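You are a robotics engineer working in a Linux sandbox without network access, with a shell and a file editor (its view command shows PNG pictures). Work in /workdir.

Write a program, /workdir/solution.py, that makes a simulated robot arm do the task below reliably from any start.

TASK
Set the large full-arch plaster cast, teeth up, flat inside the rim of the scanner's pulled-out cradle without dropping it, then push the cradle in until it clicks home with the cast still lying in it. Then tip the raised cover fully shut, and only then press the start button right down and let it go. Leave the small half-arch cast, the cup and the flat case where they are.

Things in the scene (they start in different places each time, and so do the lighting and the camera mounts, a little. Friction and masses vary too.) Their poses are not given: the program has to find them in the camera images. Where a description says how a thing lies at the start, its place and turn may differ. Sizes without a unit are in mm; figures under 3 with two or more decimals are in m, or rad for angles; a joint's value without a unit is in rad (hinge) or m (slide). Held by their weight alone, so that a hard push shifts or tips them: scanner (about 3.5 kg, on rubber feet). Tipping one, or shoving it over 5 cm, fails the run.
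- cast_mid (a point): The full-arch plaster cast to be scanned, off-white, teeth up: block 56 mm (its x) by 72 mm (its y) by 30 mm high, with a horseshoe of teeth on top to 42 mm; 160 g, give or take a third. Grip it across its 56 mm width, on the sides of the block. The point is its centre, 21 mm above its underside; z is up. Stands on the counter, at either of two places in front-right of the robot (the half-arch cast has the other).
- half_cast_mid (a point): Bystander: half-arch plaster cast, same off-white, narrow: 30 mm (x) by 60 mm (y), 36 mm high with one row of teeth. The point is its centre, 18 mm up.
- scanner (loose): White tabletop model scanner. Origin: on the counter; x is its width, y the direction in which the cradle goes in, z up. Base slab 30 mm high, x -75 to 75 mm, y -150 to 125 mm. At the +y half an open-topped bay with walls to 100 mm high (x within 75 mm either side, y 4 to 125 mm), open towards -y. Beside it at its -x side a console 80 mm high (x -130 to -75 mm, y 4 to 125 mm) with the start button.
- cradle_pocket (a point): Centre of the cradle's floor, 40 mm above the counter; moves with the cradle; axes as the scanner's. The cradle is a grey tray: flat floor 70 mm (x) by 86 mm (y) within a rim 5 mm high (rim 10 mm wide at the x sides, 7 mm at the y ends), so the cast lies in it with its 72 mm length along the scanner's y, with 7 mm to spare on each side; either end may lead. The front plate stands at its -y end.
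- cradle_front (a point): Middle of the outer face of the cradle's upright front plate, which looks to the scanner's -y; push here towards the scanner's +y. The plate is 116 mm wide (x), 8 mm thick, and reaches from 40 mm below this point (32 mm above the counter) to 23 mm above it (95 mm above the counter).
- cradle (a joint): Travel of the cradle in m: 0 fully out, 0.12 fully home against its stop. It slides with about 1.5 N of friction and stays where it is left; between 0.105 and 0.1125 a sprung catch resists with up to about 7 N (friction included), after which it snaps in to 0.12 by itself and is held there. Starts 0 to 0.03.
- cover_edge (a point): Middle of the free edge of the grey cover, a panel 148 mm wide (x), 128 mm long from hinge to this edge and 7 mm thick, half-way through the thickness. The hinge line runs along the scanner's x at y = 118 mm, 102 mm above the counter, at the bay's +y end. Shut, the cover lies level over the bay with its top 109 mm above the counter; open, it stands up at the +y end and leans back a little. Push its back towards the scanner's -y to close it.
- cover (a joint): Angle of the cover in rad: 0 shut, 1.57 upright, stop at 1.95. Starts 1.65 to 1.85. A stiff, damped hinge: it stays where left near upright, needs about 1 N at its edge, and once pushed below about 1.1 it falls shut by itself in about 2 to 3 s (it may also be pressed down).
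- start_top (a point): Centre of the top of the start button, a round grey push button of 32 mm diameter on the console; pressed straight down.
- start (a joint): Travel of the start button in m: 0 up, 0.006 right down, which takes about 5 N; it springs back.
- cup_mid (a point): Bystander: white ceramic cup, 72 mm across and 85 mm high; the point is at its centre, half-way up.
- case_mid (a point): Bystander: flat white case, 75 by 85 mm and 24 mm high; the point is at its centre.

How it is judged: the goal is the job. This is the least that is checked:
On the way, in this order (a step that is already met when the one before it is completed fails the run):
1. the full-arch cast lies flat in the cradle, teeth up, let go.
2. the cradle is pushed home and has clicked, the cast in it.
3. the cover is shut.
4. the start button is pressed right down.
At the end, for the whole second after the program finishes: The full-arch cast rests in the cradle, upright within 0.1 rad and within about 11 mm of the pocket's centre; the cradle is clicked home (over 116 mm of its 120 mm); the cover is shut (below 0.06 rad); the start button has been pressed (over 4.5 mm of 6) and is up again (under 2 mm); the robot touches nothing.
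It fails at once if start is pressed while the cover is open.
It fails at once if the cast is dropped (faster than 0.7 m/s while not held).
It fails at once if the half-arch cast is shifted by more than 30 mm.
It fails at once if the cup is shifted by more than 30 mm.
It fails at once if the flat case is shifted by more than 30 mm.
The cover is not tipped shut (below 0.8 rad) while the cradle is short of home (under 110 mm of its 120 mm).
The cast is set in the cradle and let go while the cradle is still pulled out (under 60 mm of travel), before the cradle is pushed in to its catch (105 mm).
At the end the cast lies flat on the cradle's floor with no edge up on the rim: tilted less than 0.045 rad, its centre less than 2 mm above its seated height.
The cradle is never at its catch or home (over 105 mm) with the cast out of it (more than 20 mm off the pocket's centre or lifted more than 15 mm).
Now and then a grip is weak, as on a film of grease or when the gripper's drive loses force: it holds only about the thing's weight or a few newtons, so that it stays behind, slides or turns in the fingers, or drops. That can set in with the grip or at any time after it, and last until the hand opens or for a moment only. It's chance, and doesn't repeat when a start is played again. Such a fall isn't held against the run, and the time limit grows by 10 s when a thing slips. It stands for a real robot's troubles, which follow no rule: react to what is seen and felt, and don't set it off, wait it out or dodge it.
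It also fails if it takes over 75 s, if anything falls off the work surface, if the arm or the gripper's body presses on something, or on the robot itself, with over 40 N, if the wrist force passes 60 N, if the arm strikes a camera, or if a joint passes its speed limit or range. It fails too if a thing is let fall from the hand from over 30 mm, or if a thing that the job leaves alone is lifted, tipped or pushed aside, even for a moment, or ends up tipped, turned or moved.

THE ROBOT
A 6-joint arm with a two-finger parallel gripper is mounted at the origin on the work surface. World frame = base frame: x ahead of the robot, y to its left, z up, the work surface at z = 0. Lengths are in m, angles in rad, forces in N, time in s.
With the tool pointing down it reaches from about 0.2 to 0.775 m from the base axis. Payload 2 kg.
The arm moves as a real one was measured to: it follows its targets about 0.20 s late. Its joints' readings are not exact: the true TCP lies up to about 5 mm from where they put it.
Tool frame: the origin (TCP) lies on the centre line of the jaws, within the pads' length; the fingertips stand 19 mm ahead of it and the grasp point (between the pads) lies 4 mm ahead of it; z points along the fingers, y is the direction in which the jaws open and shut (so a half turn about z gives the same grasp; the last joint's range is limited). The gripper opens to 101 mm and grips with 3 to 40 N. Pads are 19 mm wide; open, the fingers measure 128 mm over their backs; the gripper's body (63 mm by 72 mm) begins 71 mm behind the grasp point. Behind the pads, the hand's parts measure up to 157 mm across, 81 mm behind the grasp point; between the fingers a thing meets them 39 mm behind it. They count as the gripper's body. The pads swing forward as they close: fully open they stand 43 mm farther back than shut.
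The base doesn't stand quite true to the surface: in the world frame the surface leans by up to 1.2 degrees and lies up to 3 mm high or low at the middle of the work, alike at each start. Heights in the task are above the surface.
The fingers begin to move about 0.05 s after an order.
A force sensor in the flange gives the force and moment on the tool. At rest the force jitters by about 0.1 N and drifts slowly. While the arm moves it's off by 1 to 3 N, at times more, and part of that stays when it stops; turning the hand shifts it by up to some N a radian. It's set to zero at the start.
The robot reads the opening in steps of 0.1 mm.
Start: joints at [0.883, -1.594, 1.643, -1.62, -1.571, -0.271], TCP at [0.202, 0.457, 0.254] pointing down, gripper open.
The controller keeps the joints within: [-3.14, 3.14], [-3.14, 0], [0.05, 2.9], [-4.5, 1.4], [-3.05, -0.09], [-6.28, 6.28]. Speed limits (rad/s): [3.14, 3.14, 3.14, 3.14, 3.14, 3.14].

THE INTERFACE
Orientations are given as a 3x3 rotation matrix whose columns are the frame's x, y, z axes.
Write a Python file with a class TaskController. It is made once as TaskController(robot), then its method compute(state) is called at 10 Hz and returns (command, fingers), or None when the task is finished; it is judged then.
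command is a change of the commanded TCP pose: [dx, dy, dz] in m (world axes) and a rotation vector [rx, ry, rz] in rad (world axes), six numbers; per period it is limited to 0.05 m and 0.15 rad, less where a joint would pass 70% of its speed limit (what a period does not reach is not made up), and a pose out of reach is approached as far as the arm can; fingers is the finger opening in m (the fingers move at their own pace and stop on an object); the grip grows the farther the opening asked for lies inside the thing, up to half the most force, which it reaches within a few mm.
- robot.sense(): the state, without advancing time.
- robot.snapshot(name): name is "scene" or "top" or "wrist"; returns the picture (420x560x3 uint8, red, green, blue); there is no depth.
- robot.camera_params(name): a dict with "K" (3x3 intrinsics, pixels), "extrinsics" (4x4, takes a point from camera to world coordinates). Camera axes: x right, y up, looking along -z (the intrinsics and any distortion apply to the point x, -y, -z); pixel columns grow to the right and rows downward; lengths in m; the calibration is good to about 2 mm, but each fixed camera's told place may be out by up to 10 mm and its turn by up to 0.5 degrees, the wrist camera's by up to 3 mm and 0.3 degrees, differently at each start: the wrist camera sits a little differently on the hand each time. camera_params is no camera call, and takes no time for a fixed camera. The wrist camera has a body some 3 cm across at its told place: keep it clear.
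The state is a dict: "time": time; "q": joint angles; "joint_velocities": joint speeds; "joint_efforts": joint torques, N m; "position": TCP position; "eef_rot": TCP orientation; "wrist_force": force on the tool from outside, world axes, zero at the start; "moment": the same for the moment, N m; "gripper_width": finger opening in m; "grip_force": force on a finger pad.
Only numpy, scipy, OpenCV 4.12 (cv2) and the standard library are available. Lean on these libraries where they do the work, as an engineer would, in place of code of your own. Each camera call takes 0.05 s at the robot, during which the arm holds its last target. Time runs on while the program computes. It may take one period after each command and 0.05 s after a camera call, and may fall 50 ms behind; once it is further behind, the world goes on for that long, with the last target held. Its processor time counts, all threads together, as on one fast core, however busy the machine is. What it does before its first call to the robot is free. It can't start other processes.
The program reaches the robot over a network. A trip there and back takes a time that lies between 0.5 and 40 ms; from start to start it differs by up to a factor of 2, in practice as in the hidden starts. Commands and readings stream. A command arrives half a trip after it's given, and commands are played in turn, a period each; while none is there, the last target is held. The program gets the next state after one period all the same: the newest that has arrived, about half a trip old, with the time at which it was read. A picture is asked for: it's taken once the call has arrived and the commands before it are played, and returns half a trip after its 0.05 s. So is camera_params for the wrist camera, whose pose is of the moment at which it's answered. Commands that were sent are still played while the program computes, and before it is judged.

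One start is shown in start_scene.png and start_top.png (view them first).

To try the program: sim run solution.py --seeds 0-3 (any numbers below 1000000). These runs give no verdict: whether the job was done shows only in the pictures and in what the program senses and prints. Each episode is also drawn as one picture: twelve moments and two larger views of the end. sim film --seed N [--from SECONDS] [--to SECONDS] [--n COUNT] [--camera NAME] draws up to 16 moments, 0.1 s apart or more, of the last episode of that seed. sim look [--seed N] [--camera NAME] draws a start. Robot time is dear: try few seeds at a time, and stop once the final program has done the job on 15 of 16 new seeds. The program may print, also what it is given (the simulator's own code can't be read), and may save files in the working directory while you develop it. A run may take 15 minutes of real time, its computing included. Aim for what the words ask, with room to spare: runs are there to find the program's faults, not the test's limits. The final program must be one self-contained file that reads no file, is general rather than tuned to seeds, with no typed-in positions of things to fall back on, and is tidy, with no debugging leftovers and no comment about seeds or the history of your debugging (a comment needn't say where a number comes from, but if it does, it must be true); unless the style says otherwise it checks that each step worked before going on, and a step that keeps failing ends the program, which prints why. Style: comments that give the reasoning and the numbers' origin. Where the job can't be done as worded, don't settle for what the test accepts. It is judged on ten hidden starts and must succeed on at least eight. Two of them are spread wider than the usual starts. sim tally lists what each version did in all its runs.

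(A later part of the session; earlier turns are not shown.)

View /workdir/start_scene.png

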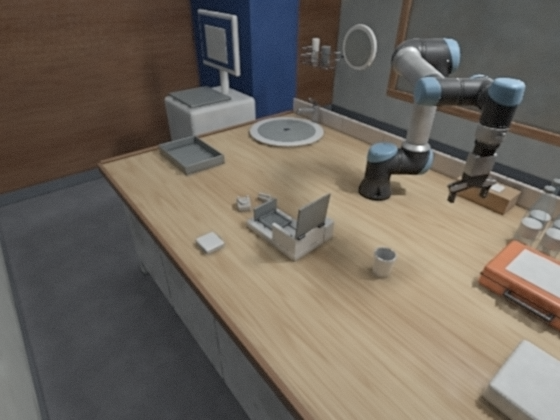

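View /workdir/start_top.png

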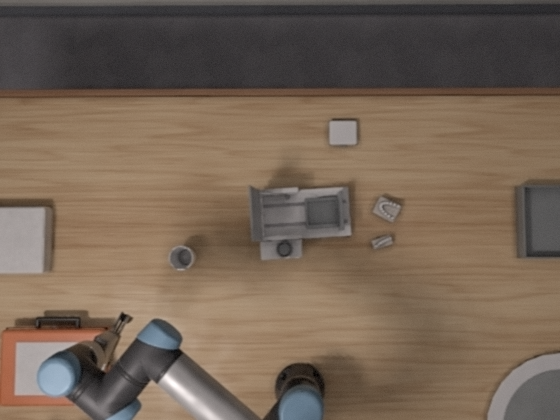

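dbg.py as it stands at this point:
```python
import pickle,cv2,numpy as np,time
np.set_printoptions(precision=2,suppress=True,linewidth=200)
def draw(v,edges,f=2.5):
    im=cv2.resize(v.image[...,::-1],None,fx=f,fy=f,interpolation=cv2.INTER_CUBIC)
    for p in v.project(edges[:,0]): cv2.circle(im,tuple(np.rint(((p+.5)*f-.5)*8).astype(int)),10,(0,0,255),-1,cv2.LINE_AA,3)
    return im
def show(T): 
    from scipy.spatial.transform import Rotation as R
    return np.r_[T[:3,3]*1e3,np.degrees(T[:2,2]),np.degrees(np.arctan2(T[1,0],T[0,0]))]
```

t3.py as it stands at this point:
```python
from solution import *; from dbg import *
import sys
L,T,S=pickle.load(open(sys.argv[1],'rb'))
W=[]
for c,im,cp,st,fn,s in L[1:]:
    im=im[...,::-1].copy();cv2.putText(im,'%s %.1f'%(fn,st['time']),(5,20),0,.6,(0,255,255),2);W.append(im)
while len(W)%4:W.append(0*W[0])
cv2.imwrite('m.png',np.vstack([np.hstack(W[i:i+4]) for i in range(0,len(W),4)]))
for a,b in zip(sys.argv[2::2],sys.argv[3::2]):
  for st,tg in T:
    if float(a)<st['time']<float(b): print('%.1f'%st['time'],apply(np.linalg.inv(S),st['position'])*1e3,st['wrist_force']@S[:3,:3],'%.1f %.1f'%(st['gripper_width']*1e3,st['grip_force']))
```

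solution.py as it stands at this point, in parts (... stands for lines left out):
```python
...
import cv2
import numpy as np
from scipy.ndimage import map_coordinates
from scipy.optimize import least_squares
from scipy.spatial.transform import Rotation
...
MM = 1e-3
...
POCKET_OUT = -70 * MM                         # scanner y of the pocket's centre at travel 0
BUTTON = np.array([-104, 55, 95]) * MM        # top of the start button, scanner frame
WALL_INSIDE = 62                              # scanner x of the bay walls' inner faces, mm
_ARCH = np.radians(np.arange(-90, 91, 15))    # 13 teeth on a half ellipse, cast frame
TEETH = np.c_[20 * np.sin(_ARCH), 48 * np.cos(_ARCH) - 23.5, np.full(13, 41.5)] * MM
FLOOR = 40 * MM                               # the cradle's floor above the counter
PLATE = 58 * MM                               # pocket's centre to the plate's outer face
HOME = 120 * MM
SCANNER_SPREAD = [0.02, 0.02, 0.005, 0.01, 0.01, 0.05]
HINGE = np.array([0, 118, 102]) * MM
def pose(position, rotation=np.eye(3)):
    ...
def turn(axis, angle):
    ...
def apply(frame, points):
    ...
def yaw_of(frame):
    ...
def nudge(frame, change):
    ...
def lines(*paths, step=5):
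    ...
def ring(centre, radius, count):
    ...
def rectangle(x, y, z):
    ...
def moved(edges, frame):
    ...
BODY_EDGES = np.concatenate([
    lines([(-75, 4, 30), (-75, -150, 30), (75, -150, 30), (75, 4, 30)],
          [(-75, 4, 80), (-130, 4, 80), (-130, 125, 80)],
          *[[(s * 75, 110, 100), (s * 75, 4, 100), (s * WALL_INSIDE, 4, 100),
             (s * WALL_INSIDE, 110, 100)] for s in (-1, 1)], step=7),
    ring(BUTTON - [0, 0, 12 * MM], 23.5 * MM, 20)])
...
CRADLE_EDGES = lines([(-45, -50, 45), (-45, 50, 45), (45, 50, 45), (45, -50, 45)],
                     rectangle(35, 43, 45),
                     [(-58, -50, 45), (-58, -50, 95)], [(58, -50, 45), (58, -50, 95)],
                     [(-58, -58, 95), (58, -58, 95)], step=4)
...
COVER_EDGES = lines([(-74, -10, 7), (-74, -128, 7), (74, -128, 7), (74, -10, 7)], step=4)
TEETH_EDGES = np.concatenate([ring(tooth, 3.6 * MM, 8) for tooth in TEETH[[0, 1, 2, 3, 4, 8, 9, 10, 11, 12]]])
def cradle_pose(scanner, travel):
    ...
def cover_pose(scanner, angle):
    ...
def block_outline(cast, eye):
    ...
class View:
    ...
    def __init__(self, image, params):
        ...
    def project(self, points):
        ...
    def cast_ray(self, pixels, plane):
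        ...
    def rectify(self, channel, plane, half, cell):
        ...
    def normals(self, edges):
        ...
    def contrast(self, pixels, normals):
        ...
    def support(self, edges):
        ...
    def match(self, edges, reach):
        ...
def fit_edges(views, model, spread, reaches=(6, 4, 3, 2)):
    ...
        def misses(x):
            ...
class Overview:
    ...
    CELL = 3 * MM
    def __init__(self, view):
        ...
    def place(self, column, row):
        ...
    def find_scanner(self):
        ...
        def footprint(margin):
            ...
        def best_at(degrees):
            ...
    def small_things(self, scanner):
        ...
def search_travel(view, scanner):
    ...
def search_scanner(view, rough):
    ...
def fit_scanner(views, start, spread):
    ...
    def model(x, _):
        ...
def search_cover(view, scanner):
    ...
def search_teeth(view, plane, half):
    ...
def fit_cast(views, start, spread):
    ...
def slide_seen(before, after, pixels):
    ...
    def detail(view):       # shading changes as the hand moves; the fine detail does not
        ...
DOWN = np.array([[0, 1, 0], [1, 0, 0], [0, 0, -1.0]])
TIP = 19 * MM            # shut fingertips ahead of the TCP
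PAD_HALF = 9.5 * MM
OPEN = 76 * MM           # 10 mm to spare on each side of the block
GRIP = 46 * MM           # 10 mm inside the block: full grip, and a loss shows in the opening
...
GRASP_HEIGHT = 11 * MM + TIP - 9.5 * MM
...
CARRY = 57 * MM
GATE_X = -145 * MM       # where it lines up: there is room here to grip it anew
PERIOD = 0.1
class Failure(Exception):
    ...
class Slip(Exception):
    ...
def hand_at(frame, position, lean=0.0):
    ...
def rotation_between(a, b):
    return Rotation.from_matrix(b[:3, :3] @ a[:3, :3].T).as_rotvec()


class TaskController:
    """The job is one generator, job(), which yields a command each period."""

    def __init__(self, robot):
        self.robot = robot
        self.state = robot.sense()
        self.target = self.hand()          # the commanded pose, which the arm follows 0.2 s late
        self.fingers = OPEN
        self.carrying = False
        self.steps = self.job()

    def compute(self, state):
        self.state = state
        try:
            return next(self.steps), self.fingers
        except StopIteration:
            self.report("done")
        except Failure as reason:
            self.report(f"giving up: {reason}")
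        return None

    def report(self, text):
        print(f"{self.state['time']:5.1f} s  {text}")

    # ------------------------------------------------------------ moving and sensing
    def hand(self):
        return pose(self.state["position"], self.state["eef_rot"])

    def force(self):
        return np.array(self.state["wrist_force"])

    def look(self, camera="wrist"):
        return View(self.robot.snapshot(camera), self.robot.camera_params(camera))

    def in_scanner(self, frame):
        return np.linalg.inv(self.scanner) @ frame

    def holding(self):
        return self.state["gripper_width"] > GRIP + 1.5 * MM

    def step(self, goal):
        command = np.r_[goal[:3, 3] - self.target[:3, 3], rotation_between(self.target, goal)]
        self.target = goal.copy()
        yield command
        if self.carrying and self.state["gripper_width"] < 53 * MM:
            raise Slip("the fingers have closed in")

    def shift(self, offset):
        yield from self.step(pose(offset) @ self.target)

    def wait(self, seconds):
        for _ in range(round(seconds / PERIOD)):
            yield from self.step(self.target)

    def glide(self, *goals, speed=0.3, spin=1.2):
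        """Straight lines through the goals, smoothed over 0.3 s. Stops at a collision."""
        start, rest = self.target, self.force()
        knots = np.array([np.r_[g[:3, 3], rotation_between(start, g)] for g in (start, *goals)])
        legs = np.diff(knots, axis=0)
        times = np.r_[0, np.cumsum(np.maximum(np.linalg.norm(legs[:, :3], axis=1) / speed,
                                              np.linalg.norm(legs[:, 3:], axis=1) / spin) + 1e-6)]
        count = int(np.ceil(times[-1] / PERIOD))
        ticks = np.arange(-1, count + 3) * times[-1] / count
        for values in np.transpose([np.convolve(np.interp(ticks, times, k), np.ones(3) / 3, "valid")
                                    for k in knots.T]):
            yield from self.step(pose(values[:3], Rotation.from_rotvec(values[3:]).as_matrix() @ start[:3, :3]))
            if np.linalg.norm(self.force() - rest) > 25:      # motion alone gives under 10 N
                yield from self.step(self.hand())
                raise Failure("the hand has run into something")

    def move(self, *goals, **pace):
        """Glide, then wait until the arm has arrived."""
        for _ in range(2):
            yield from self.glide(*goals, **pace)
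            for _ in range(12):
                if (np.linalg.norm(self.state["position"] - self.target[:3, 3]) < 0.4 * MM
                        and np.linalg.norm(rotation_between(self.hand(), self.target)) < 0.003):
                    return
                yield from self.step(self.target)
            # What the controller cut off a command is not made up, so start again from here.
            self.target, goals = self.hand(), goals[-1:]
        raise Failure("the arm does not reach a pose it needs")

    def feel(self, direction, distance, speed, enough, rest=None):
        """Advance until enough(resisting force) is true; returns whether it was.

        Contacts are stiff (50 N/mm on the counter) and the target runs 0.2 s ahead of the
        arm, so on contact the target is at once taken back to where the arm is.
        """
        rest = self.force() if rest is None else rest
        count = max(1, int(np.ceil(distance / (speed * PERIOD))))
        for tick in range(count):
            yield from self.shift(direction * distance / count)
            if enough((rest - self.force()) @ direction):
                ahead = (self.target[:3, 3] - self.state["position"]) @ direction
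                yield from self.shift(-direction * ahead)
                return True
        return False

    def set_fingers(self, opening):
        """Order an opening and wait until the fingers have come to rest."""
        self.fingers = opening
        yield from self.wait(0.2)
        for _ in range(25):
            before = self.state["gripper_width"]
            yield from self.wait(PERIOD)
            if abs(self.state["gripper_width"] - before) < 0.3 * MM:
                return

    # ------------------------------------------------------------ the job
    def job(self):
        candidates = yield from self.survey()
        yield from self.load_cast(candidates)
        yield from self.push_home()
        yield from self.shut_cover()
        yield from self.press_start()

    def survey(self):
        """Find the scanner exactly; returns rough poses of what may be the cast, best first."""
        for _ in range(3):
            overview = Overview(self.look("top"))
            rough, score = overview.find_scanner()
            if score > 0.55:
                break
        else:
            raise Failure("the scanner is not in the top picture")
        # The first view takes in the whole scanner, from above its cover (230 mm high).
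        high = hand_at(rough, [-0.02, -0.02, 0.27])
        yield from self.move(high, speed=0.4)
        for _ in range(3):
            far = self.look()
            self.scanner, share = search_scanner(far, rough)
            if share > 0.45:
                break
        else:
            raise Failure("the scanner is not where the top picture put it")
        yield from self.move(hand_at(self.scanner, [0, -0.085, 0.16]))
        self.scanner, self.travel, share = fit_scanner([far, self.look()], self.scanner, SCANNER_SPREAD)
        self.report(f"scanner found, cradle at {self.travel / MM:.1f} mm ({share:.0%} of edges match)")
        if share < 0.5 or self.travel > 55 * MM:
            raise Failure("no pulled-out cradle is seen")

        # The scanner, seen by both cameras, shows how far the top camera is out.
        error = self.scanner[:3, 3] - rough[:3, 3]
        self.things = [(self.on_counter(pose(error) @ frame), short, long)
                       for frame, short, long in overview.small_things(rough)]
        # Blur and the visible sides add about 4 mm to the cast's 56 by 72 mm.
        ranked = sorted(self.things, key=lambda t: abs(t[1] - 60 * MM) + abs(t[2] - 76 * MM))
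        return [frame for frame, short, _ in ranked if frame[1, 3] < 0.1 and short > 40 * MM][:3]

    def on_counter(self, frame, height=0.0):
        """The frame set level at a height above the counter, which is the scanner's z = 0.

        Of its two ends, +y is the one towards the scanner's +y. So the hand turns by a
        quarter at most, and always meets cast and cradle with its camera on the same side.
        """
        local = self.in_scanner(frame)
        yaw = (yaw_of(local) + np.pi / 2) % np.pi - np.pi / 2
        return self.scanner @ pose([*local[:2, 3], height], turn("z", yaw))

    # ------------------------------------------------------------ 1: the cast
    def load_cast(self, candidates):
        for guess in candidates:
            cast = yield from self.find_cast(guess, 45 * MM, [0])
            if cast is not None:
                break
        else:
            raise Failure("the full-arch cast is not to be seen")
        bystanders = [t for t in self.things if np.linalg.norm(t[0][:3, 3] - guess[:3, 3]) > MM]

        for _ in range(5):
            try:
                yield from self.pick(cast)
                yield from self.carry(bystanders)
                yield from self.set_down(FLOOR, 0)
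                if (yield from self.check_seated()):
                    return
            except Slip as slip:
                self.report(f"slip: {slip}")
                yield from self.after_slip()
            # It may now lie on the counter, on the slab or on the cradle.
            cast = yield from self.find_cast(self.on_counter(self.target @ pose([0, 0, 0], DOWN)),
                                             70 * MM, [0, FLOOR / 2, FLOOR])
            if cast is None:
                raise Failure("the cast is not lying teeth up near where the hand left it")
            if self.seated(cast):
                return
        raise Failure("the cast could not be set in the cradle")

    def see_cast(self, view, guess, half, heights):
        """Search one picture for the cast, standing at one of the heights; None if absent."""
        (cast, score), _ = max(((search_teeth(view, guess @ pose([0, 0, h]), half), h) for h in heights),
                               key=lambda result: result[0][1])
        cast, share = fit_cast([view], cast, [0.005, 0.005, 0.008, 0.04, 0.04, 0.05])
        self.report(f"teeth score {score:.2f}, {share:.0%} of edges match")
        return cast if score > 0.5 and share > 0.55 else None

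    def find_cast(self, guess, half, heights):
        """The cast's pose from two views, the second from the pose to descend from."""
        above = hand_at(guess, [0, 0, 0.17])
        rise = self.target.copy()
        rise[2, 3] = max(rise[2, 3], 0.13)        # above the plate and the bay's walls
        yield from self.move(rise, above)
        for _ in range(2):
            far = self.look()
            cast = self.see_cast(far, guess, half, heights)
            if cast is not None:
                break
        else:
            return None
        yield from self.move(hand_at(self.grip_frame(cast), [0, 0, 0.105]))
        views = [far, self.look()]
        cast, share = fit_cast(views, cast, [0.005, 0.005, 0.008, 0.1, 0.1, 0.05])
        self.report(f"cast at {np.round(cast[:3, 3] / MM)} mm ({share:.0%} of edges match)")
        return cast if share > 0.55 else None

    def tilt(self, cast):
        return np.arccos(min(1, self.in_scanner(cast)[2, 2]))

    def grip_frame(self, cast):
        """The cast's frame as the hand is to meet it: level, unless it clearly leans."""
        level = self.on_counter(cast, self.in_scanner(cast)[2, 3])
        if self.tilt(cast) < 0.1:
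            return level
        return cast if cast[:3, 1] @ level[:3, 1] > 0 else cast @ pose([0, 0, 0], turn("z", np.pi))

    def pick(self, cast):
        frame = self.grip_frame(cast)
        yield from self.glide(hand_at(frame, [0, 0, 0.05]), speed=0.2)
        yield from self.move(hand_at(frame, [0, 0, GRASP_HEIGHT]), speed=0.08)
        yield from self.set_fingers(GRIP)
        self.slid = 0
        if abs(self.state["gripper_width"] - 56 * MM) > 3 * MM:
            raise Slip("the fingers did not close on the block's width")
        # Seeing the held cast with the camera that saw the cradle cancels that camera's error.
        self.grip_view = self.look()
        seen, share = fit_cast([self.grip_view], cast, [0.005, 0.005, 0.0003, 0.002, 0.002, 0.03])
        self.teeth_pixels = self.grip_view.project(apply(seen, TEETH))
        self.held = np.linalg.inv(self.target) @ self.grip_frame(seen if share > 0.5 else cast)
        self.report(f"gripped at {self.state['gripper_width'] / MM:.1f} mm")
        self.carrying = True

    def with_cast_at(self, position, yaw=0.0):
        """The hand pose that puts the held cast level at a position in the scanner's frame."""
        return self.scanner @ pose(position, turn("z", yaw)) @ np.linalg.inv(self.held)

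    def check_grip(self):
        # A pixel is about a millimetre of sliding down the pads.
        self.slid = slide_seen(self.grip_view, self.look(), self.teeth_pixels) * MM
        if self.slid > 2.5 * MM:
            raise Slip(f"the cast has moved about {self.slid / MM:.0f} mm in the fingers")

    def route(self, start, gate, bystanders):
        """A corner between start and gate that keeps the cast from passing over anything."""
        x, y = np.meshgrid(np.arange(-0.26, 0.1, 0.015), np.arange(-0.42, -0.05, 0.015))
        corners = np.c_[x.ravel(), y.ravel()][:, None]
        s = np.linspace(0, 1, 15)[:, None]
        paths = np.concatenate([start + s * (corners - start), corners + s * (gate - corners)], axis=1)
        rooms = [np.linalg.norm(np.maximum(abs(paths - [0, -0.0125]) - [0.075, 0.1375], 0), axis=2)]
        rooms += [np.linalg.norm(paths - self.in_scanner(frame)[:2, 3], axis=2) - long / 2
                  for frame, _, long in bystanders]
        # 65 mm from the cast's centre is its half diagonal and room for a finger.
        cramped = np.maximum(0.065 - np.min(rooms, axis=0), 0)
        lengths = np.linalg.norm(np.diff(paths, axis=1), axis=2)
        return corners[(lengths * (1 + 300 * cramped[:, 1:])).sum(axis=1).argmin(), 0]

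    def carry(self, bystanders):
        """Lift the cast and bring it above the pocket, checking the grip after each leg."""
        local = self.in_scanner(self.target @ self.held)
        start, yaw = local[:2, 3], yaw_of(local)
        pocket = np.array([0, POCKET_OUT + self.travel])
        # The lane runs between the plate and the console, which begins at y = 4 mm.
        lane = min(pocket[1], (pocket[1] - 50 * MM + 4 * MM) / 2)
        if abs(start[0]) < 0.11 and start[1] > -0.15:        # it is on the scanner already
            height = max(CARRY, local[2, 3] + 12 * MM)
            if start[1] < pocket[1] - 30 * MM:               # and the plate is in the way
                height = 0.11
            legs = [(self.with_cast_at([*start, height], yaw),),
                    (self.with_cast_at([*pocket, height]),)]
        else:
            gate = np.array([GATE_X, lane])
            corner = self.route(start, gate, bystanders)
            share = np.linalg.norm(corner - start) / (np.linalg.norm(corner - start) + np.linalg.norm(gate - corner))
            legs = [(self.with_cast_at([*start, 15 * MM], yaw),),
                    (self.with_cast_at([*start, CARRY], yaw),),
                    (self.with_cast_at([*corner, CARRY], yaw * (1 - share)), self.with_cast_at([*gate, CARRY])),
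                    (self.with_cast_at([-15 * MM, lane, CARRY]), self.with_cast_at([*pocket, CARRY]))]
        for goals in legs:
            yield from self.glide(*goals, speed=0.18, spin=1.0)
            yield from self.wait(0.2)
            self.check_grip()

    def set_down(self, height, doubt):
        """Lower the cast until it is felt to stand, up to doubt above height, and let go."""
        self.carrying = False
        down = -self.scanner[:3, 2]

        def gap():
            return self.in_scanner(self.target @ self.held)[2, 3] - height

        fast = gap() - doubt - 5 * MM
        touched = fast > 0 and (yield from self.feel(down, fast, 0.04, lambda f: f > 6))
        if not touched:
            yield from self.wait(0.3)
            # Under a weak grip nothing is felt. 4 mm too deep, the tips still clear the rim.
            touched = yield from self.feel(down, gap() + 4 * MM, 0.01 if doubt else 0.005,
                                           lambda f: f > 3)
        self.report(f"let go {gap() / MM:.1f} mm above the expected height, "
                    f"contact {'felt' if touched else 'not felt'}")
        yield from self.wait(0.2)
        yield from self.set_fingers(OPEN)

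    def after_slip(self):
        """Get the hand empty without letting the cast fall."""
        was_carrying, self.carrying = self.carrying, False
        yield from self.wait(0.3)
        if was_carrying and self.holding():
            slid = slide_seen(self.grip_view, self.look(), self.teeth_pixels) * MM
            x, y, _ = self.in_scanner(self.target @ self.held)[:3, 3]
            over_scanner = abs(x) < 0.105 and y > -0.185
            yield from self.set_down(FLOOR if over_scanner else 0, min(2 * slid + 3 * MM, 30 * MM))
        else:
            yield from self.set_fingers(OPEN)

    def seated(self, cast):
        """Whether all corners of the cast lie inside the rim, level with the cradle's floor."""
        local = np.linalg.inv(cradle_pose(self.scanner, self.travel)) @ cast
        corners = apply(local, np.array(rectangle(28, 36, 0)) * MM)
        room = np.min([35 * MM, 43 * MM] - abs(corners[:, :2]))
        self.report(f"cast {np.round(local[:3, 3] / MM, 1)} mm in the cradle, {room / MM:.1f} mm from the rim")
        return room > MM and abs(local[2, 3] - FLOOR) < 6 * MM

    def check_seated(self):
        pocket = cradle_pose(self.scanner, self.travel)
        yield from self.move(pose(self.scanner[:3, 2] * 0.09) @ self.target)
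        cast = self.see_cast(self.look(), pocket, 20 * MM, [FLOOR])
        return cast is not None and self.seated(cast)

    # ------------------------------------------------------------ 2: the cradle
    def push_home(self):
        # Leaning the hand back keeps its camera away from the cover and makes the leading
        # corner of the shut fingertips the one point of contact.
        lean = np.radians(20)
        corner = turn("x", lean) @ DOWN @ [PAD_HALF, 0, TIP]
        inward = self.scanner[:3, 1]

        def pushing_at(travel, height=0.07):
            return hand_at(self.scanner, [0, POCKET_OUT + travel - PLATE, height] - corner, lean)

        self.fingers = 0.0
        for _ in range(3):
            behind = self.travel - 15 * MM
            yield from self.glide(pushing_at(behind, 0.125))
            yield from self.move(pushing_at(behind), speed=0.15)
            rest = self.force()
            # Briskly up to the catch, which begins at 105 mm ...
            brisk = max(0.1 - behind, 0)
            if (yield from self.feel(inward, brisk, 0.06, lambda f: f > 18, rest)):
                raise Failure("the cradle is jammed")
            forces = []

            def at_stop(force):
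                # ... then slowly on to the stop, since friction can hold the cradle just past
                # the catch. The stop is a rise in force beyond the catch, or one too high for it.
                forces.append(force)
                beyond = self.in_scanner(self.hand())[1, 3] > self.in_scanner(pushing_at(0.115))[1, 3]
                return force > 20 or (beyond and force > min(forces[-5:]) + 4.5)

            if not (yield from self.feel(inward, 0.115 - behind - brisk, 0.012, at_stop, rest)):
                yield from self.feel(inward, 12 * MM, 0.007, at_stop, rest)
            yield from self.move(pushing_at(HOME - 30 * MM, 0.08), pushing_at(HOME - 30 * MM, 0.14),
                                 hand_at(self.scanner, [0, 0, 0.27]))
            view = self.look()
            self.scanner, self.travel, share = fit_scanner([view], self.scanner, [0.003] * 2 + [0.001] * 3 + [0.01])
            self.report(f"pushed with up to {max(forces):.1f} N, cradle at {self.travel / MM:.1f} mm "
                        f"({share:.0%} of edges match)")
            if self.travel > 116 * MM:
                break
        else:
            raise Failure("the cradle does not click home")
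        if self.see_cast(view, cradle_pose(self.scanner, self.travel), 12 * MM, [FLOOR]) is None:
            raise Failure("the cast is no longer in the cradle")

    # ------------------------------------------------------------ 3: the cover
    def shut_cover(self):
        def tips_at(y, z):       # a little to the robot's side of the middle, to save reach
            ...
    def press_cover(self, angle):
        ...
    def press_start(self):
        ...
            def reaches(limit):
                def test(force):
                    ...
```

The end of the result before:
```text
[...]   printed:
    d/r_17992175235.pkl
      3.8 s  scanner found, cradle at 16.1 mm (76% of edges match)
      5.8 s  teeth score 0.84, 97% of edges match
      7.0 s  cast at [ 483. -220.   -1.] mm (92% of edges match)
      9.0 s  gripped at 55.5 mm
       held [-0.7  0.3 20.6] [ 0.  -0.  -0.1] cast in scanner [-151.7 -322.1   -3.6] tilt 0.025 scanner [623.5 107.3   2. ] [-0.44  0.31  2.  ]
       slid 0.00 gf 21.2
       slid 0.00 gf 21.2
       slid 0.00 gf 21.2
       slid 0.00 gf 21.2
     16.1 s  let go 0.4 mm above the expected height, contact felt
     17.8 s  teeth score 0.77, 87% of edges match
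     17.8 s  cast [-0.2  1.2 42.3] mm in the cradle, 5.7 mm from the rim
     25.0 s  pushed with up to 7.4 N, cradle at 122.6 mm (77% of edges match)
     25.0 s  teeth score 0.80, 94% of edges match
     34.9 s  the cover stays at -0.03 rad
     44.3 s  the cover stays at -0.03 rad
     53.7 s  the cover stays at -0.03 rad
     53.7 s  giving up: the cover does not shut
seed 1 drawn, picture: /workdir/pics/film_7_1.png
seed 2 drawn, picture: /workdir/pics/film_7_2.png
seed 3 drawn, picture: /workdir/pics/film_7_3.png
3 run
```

```bash
cd /workdir; sed -i "s|s.name=.*|s.name='d/r_%d_%d.pkl'%(_t.time()%1e5,abs(robot.camera_params('top')['K'][0,0])*1e3%1e4)|" devtail.py; cat > t6.py <<'E'
from solution import *; from dbg import *
import sys
out=[]
for f in sys.argv[1:]:
  L,T,S=pickle.load(open(f,'rb'))
  print([ (round(l[3]['time'],1),np.round(search_cover(View(l[1],l[2]),S),2)) for l in L if l[4]=='shut_cover'][:8])
  l=[l for l in L if l[4]=='push_home'][-1];v=View(l[1],l[2])
  s2,tr,sh=fit_scanner([v],l[5],[0.003] * 2 + [0.001] * 3 + [0.01]);print(show(l[5]),show(s2),tr)
  a=draw(v,np.concatenate([moved(BODY_EDGES,s2),moved(CRADLE_EDGES,cradle_pose(s2,tr))]),3)[:900,350:1300]
  l=[l for l in L if l[4]=='shut_cover'][-1];v=View(l[1],l[2])
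  b=draw(v,np.concatenate([moved(BODY_EDGES,S),moved(COVER_EDGES,cover_pose(S,0))]),3)[:900,350:1300]
  out.append(np.hstack([a,b]))
cv2.imwrite('m2.png',np.vstack(out))
E
python3 t6.py d/r_17992175235.pkl d/r_17992175239.pkl;python3 t3.py d/r_17992175239.pkl 23 26 33.8 36.6;python3 t3.py d/r_17992175235.pkl 21 23.5
```

View /workdir/m2.png

```text
[(29.8, array([-0.03,  0.45])), (30.3, array([-0.03,  0.45])), (30.7, array([-0.03,  0.45])), (31.1, array([-0.03,  0.45])), (31.5, array([-0.03,  0.45])), (32.0, array([-0.03,  0.45])), (32.4, array([-0.03,  0.45])), (32.8, array([-0.03,  0.45]))]
[623.53 107.32   2.01  -0.44   0.31   2.  ] [623.56 104.04   2.23  -0.46   0.31   2.02] 0.12260186130817011
[(32.2, array([0.07, 0.75])), (32.6, array([-0.02,  0.74])), (33.0, array([-0.02,  0.74]))]
[503.29 163.26  -0.16  -0.25  -0.17  -9.07] [503.59 162.87  -1.77  -0.27  -0.16  -9.02] 0.12013986201117603
23.1 [ -0.02 -50.56  86.36] [ 1.07 -2.3   0.96] -0.0 0.8
23.2 [ -0.07 -46.06  86.35] [ 1.44 -1.49  0.53] -0.0 0.8
23.3 [ -0.08 -43.38  86.34] [ 1.35 -1.65  0.75] -0.0 0.8
23.4 [ -0.08 -41.63  86.34] [ 1.1  -1.28  1.1 ] -0.0 0.8
23.5 [ -0.08 -40.24  86.33] [ 1.35 -2.63  1.24] -0.0 0.8
23.6 [ -0.07 -39.01  86.35] [ 1.48 -2.04  1.32] -0.0 0.8
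23.7 [ -0.06 -37.82  86.35] [ 1.51 -1.62  1.12] -0.0 0.8
23.8 [ -0.07 -36.65  86.35] [ 1.26 -2.24  1.39] -0.0 0.8
23.9 [  0.   -35.87  86.32] [ 0.39 -8.48  4.78] 0.0 3.7
24.0 [  0.05 -35.12  86.32] [ -1.06 -10.59   5.43] 0.0 5.1
24.1 [  0.07 -34.13  86.32] [ -1.06 -12.69   6.85] 0.0 6.2
24.2 [  0.07 -33.04  86.33] [ -1.03 -12.53   6.92] 0.0 6.3
24.3 [  0.   -31.34  86.37] [ 0.68 -5.47  2.64] 0.0 2.3
24.4 [ -0.01 -29.97  86.36] [ 1.09 -4.53  2.46] 0.0 1.7
24.5 [ -0.06 -28.76  86.36] [ 1.39 -2.22  1.34] -0.0 0.8
24.6 [ -0.21 -27.79  86.28] [ 0.65 -1.07  0.54] -0.0 0.1
24.7 [ -0.32 -26.98  86.22] [ 0.75 -1.29  0.26] -0.0 0.0
24.8 [ -0.32 -26.29  86.22] [ 0.07 -0.63  0.16] -0.0 0.0
24.9 [ -0.32 -25.61  86.21] [ 0.65 -1.04  0.75] -0.0 0.0
25.0 [ -0.32 -24.94  86.21] [ 0.54 -0.96  0.33] -0.0 0.0
25.1 [ -0.32 -24.27  86.22] [ 0.38 -0.58 -0.55] -0.0 0.0
25.2 [ -0.32 -23.6   86.21] [ 0.57 -0.44 -1.06] -0.0 0.0
25.3 [ -0.32 -22.94  86.22] [ 0.17 -0.5  -1.01] -0.0 0.0
25.4 [ -0.31 -22.27  86.22] [-0.09 -0.53 -0.7 ] -0.0 0.0
25.5 [ -0.31 -21.68  86.2 ] [-1.14 -2.07  0.57] 0.0 0.7
25.6 [ -0.25 -21.37  86.17] [-1.44 -6.89  2.98] 0.0 3.1
25.7 [ -0.2  -21.14  86.15] [ -2.7  -11.48   5.21] 0.0 5.3
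25.8 [ -0.2  -21.34  86.18] [-2.25 -8.45  3.47] 0.0 3.9
25.9 [ -0.36 -23.49  87.03] [ 0.28  0.15 -0.3 ] -0.0 0.0
26.0 [ -0.42 -30.12  91.01] [ 0.69 -0.28 -1.6 ] -0.0 0.0
33.8 [-82.35  31.56 189.95] [-0.67  0.55 -0.68] -0.0 0.0
33.9 [-93.21  43.48 181.86] [-0.88 -0.42 -0.3 ] -0.0 0.0
34.0 [-99.52  50.33 175.98] [-0.05 -0.08  0.68] -0.0 0.0
34.1 [-102.17   53.29  169.79] [0.51 0.68 1.09] -0.0 0.0
34.2 [-103.13   54.45  160.93] [0.81 1.07 0.97] -0.0 0.0
34.3 [-103.49   54.87  149.63] [1.19 0.49 0.55] -0.0 0.0
34.4 [-103.74   54.98  138.31] [-0.16  0.7  -0.08] -0.0 0.0
34.5 [-103.91   54.99  129.55] [-0.28  0.7   0.09] -0.0 0.0
34.6 [-104.01   54.97  124.5 ] [-0.69  0.48  1.43] 0.0 0.8
34.7 [-103.93   55.01  122.46] [-0.72 -0.48  2.45] 0.0 1.4
34.8 [-103.92   55.02  121.67] [-0.84 -0.93  3.2 ] 0.0 1.7
34.9 [-103.92   55.02  121.37] [-1.03 -1.28  3.14] 0.0 1.7
35.0 [-103.92   55.02  121.26] [-1.39 -0.99  3.32] 0.0 1.8
35.1 [-103.92   55.02  121.22] [-1.1  -0.96  3.4 ] 0.0 1.8
35.2 [-103.92   55.02  121.2 ] [-1.32 -0.9   3.44] 0.0 1.8
35.3 [-103.92   55.03  120.97] [-0.87 -1.07  3.84] 0.0 1.9
35.4 [-103.91   55.03  120.45] [-1.18 -1.48  3.82] 0.0 2.0
35.5 [-103.91   55.03  119.76] [-1.42 -0.95  4.22] 0.0 2.2
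35.6 [-103.9    55.03  119.02] [-1.36 -1.48  6.64] 0.0 3.6
35.7 [-103.78   55.08  118.69] [-5.65 -3.24 18.99] 0.0 9.6
35.8 [-103.83   55.08  118.81] [-4.39 -2.68 14.65] 0.1 7.2
35.9 [-103.89   55.05  118.97] [-2.29 -1.3   8.16] 0.0 4.2
36.0 [-103.92   55.03  119.05] [-0.9  -0.66  5.61] 0.0 2.9
36.1 [-103.95   55.01  120.3 ] [-1.54  0.46  3.31] 0.0 2.0
36.2 [-103.98   54.98  124.6 ] [0.46 0.31 0.39] 0.0 0.8
36.3 [-103.99   54.99  132.8 ] [ 0.11  0.53 -0.54] -0.0 0.0
36.4 [-103.83   55.05  144.25] [ 0.01 -0.84 -1.21] -0.0 0.0
36.5 [-103.71   55.11  155.92] [-0.27 -0.28 -0.13] -0.0 0.0
21.1 [  0.32 -59.31  84.61] [-0.67 -2.64  0.94] 0.0 0.9
21.2 [  0.32 -53.49  84.6 ] [-0.12 -2.78  1.89] 0.0 0.9
21.3 [  0.33 -47.71  84.61] [-0.63 -1.64  0.94] -0.0 0.9
21.4 [  0.31 -43.13  84.61] [ 0.28 -1.93  0.65] -0.0 0.8
21.5 [  0.31 -40.44  84.61] [-0.22 -1.22  1.24] -0.0 0.8
21.6 [  0.31 -38.7   84.6 ] [-0.23 -2.33  1.43] -0.0 0.8
21.7 [  0.3  -37.32  84.6 ] [-0.14 -1.67  1.26] -0.0 0.8
21.8 [  0.3  -36.09  84.59] [ 0.15 -1.86  1.97] -0.0 0.8
21.9 [  0.3  -34.91  84.59] [ 0.33 -1.75  1.56] -0.0 0.8
22.0 [  0.3  -33.74  84.6 ] [-0.12 -1.46  1.49] -0.0 0.8
22.1 [  0.3  -32.58  84.59] [ 0.2  -1.53  0.71] -0.0 0.8
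22.2 [  0.3  -31.43  84.59] [-0.22 -2.51  0.66] -0.0 0.8
22.3 [  0.3  -30.27  84.59] [-0.03 -1.56  1.61] -0.0 0.8
22.4 [  0.3  -29.12  84.6 ] [-0.17 -1.62  1.76] -0.0 0.8
22.5 [  0.31 -27.96  84.6 ] [-0.68 -1.64  1.56] -0.0 0.8
22.6 [  0.3  -26.82  84.59] [-0.37 -1.68  1.67] -0.0 0.8
22.7 [  0.31 -25.79  84.59] [-0.14 -2.13  1.74] -0.0 0.8
22.8 [  0.3  -24.97  84.59] [ 0.49 -1.71  1.21] -0.0 0.8
22.9 [  0.31 -24.23  84.6 ] [ 0.16 -1.42  0.81] -0.0 0.8
23.0 [  0.3  -23.54  84.59] [ 0.92 -1.83  1.66] -0.0 0.8
23.1 [  0.31 -22.87  84.59] [ 1.06 -1.62  1.17] -0.0 0.8
23.2 [  0.31 -22.22  84.6 ] [ 0.23 -2.14  1.23] -0.0 1.1
23.3 [  0.33 -21.83  84.6 ] [-0.   -4.54  2.23] 0.0 2.4
23.4 [  0.35 -21.47  84.62] [-0.3  -7.63  3.2 ] 0.0 3.6
23.5 [  0.37 -21.19  84.63] [-1.22 -9.86  2.87] 0.0 4.7
```

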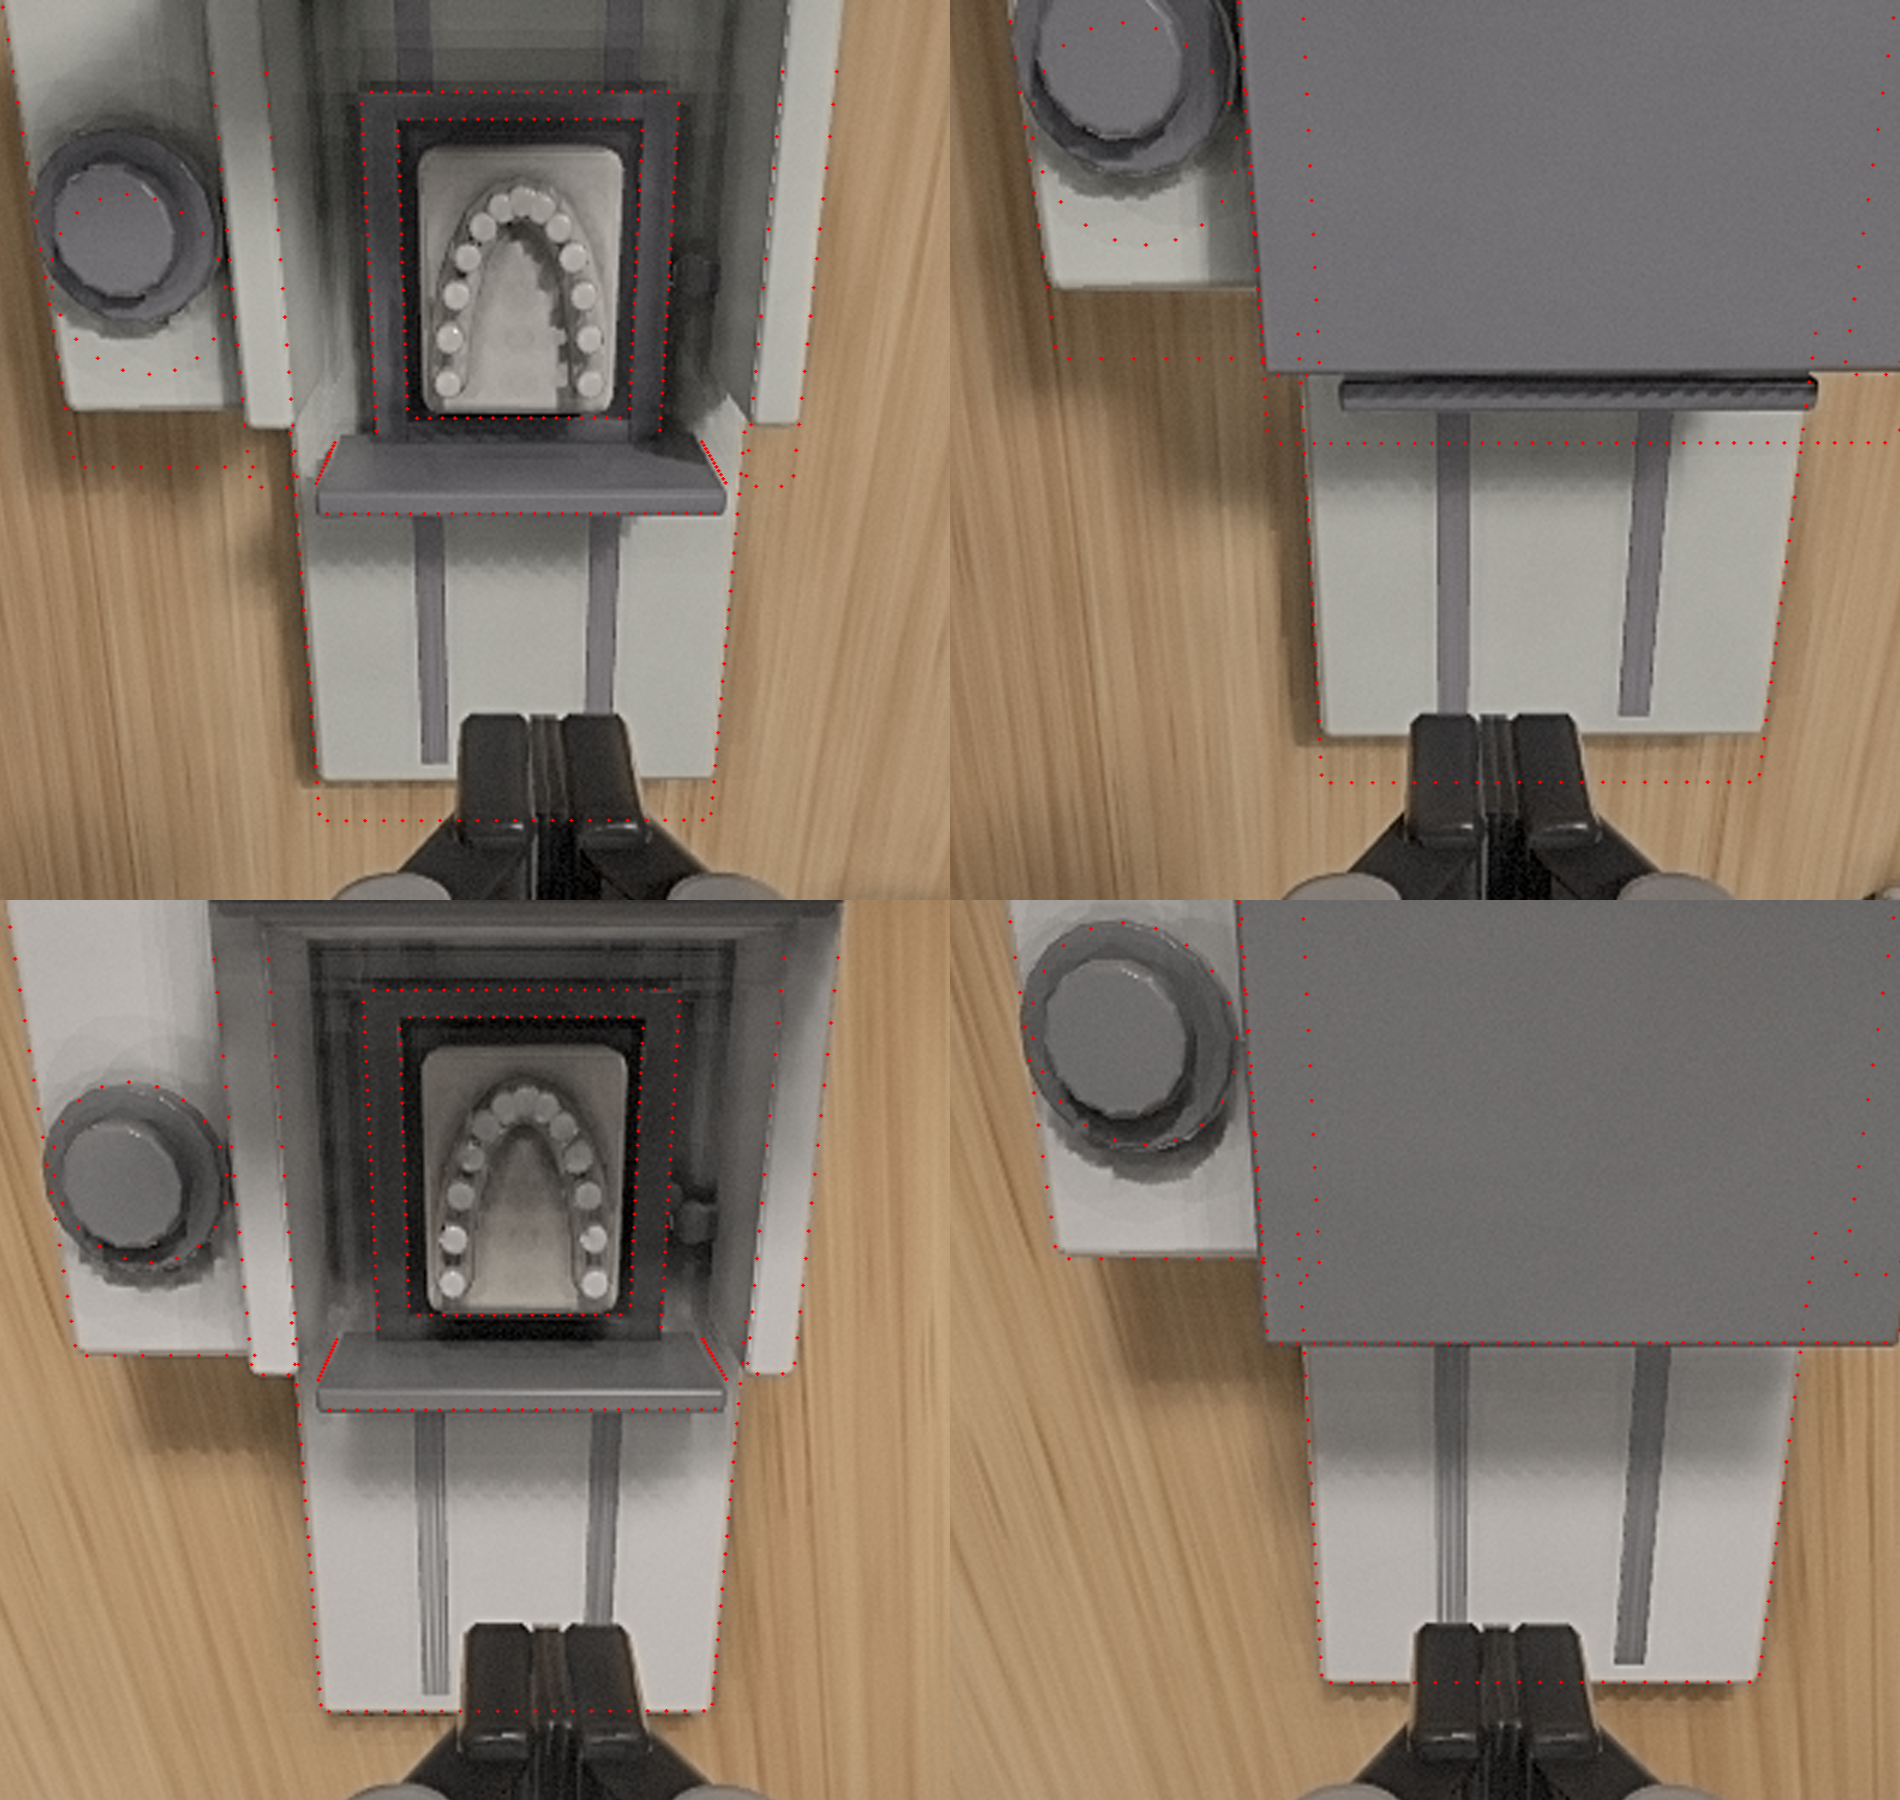

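```bash
cd /workdir; cat > t7.py <<'E'
from solution import *; from dbg import *
import sys
out=[]
for f in sys.argv[1:]:
  L,T,S=pickle.load(open(f,'rb'))
  V=[View(l[1],l[2]) for l in L[:3]]
  r,sc=Overview(V[0]).find_scanner();s1,sh=search_scanner(V[1],r);s2,tr,sh2=fit_scanner(V[1:],s1,SCANNER_SPREAD)
  print(show(r),sc,show(s1),sh,show(s2),tr,sh2)
  e=np.concatenate([moved(BODY_EDGES,s2),moved(CRADLE_EDGES,cradle_pose(s2,tr))])
  out.append(np.hstack([draw(V[1],moved(BODY_EDGES,r),2.2)[:660,280:940]]+[draw(v,e,2.2)[:660,280:940] for v in V[1:]]))
cv2.imwrite('m.png',np.vstack(out))
E
python3 t7.py d/r_17992175235.pkl d/r_17992175239.pkl
```

View /workdir/m.png

```text
[624. 114.   0.   0.   0.   0.] 0.9337252974510193 [623.54 107.32   2.23  -0.39   0.5    2.04] 0.7745664739884393 [623.53 107.32   2.01  -0.44   0.31   2.  ] 0.016116882757275765 0.7620320855614974
[510. 165.   0.   0.  -0. -10.] 0.9568625092506409 [503.66 162.84  -1.47  -0.38  -0.02  -9.02] 0.8323699421965318 [503.29 163.26  -0.16  -0.25  -0.17  -9.07] 0.01696482294699026 0.713903743315508
```

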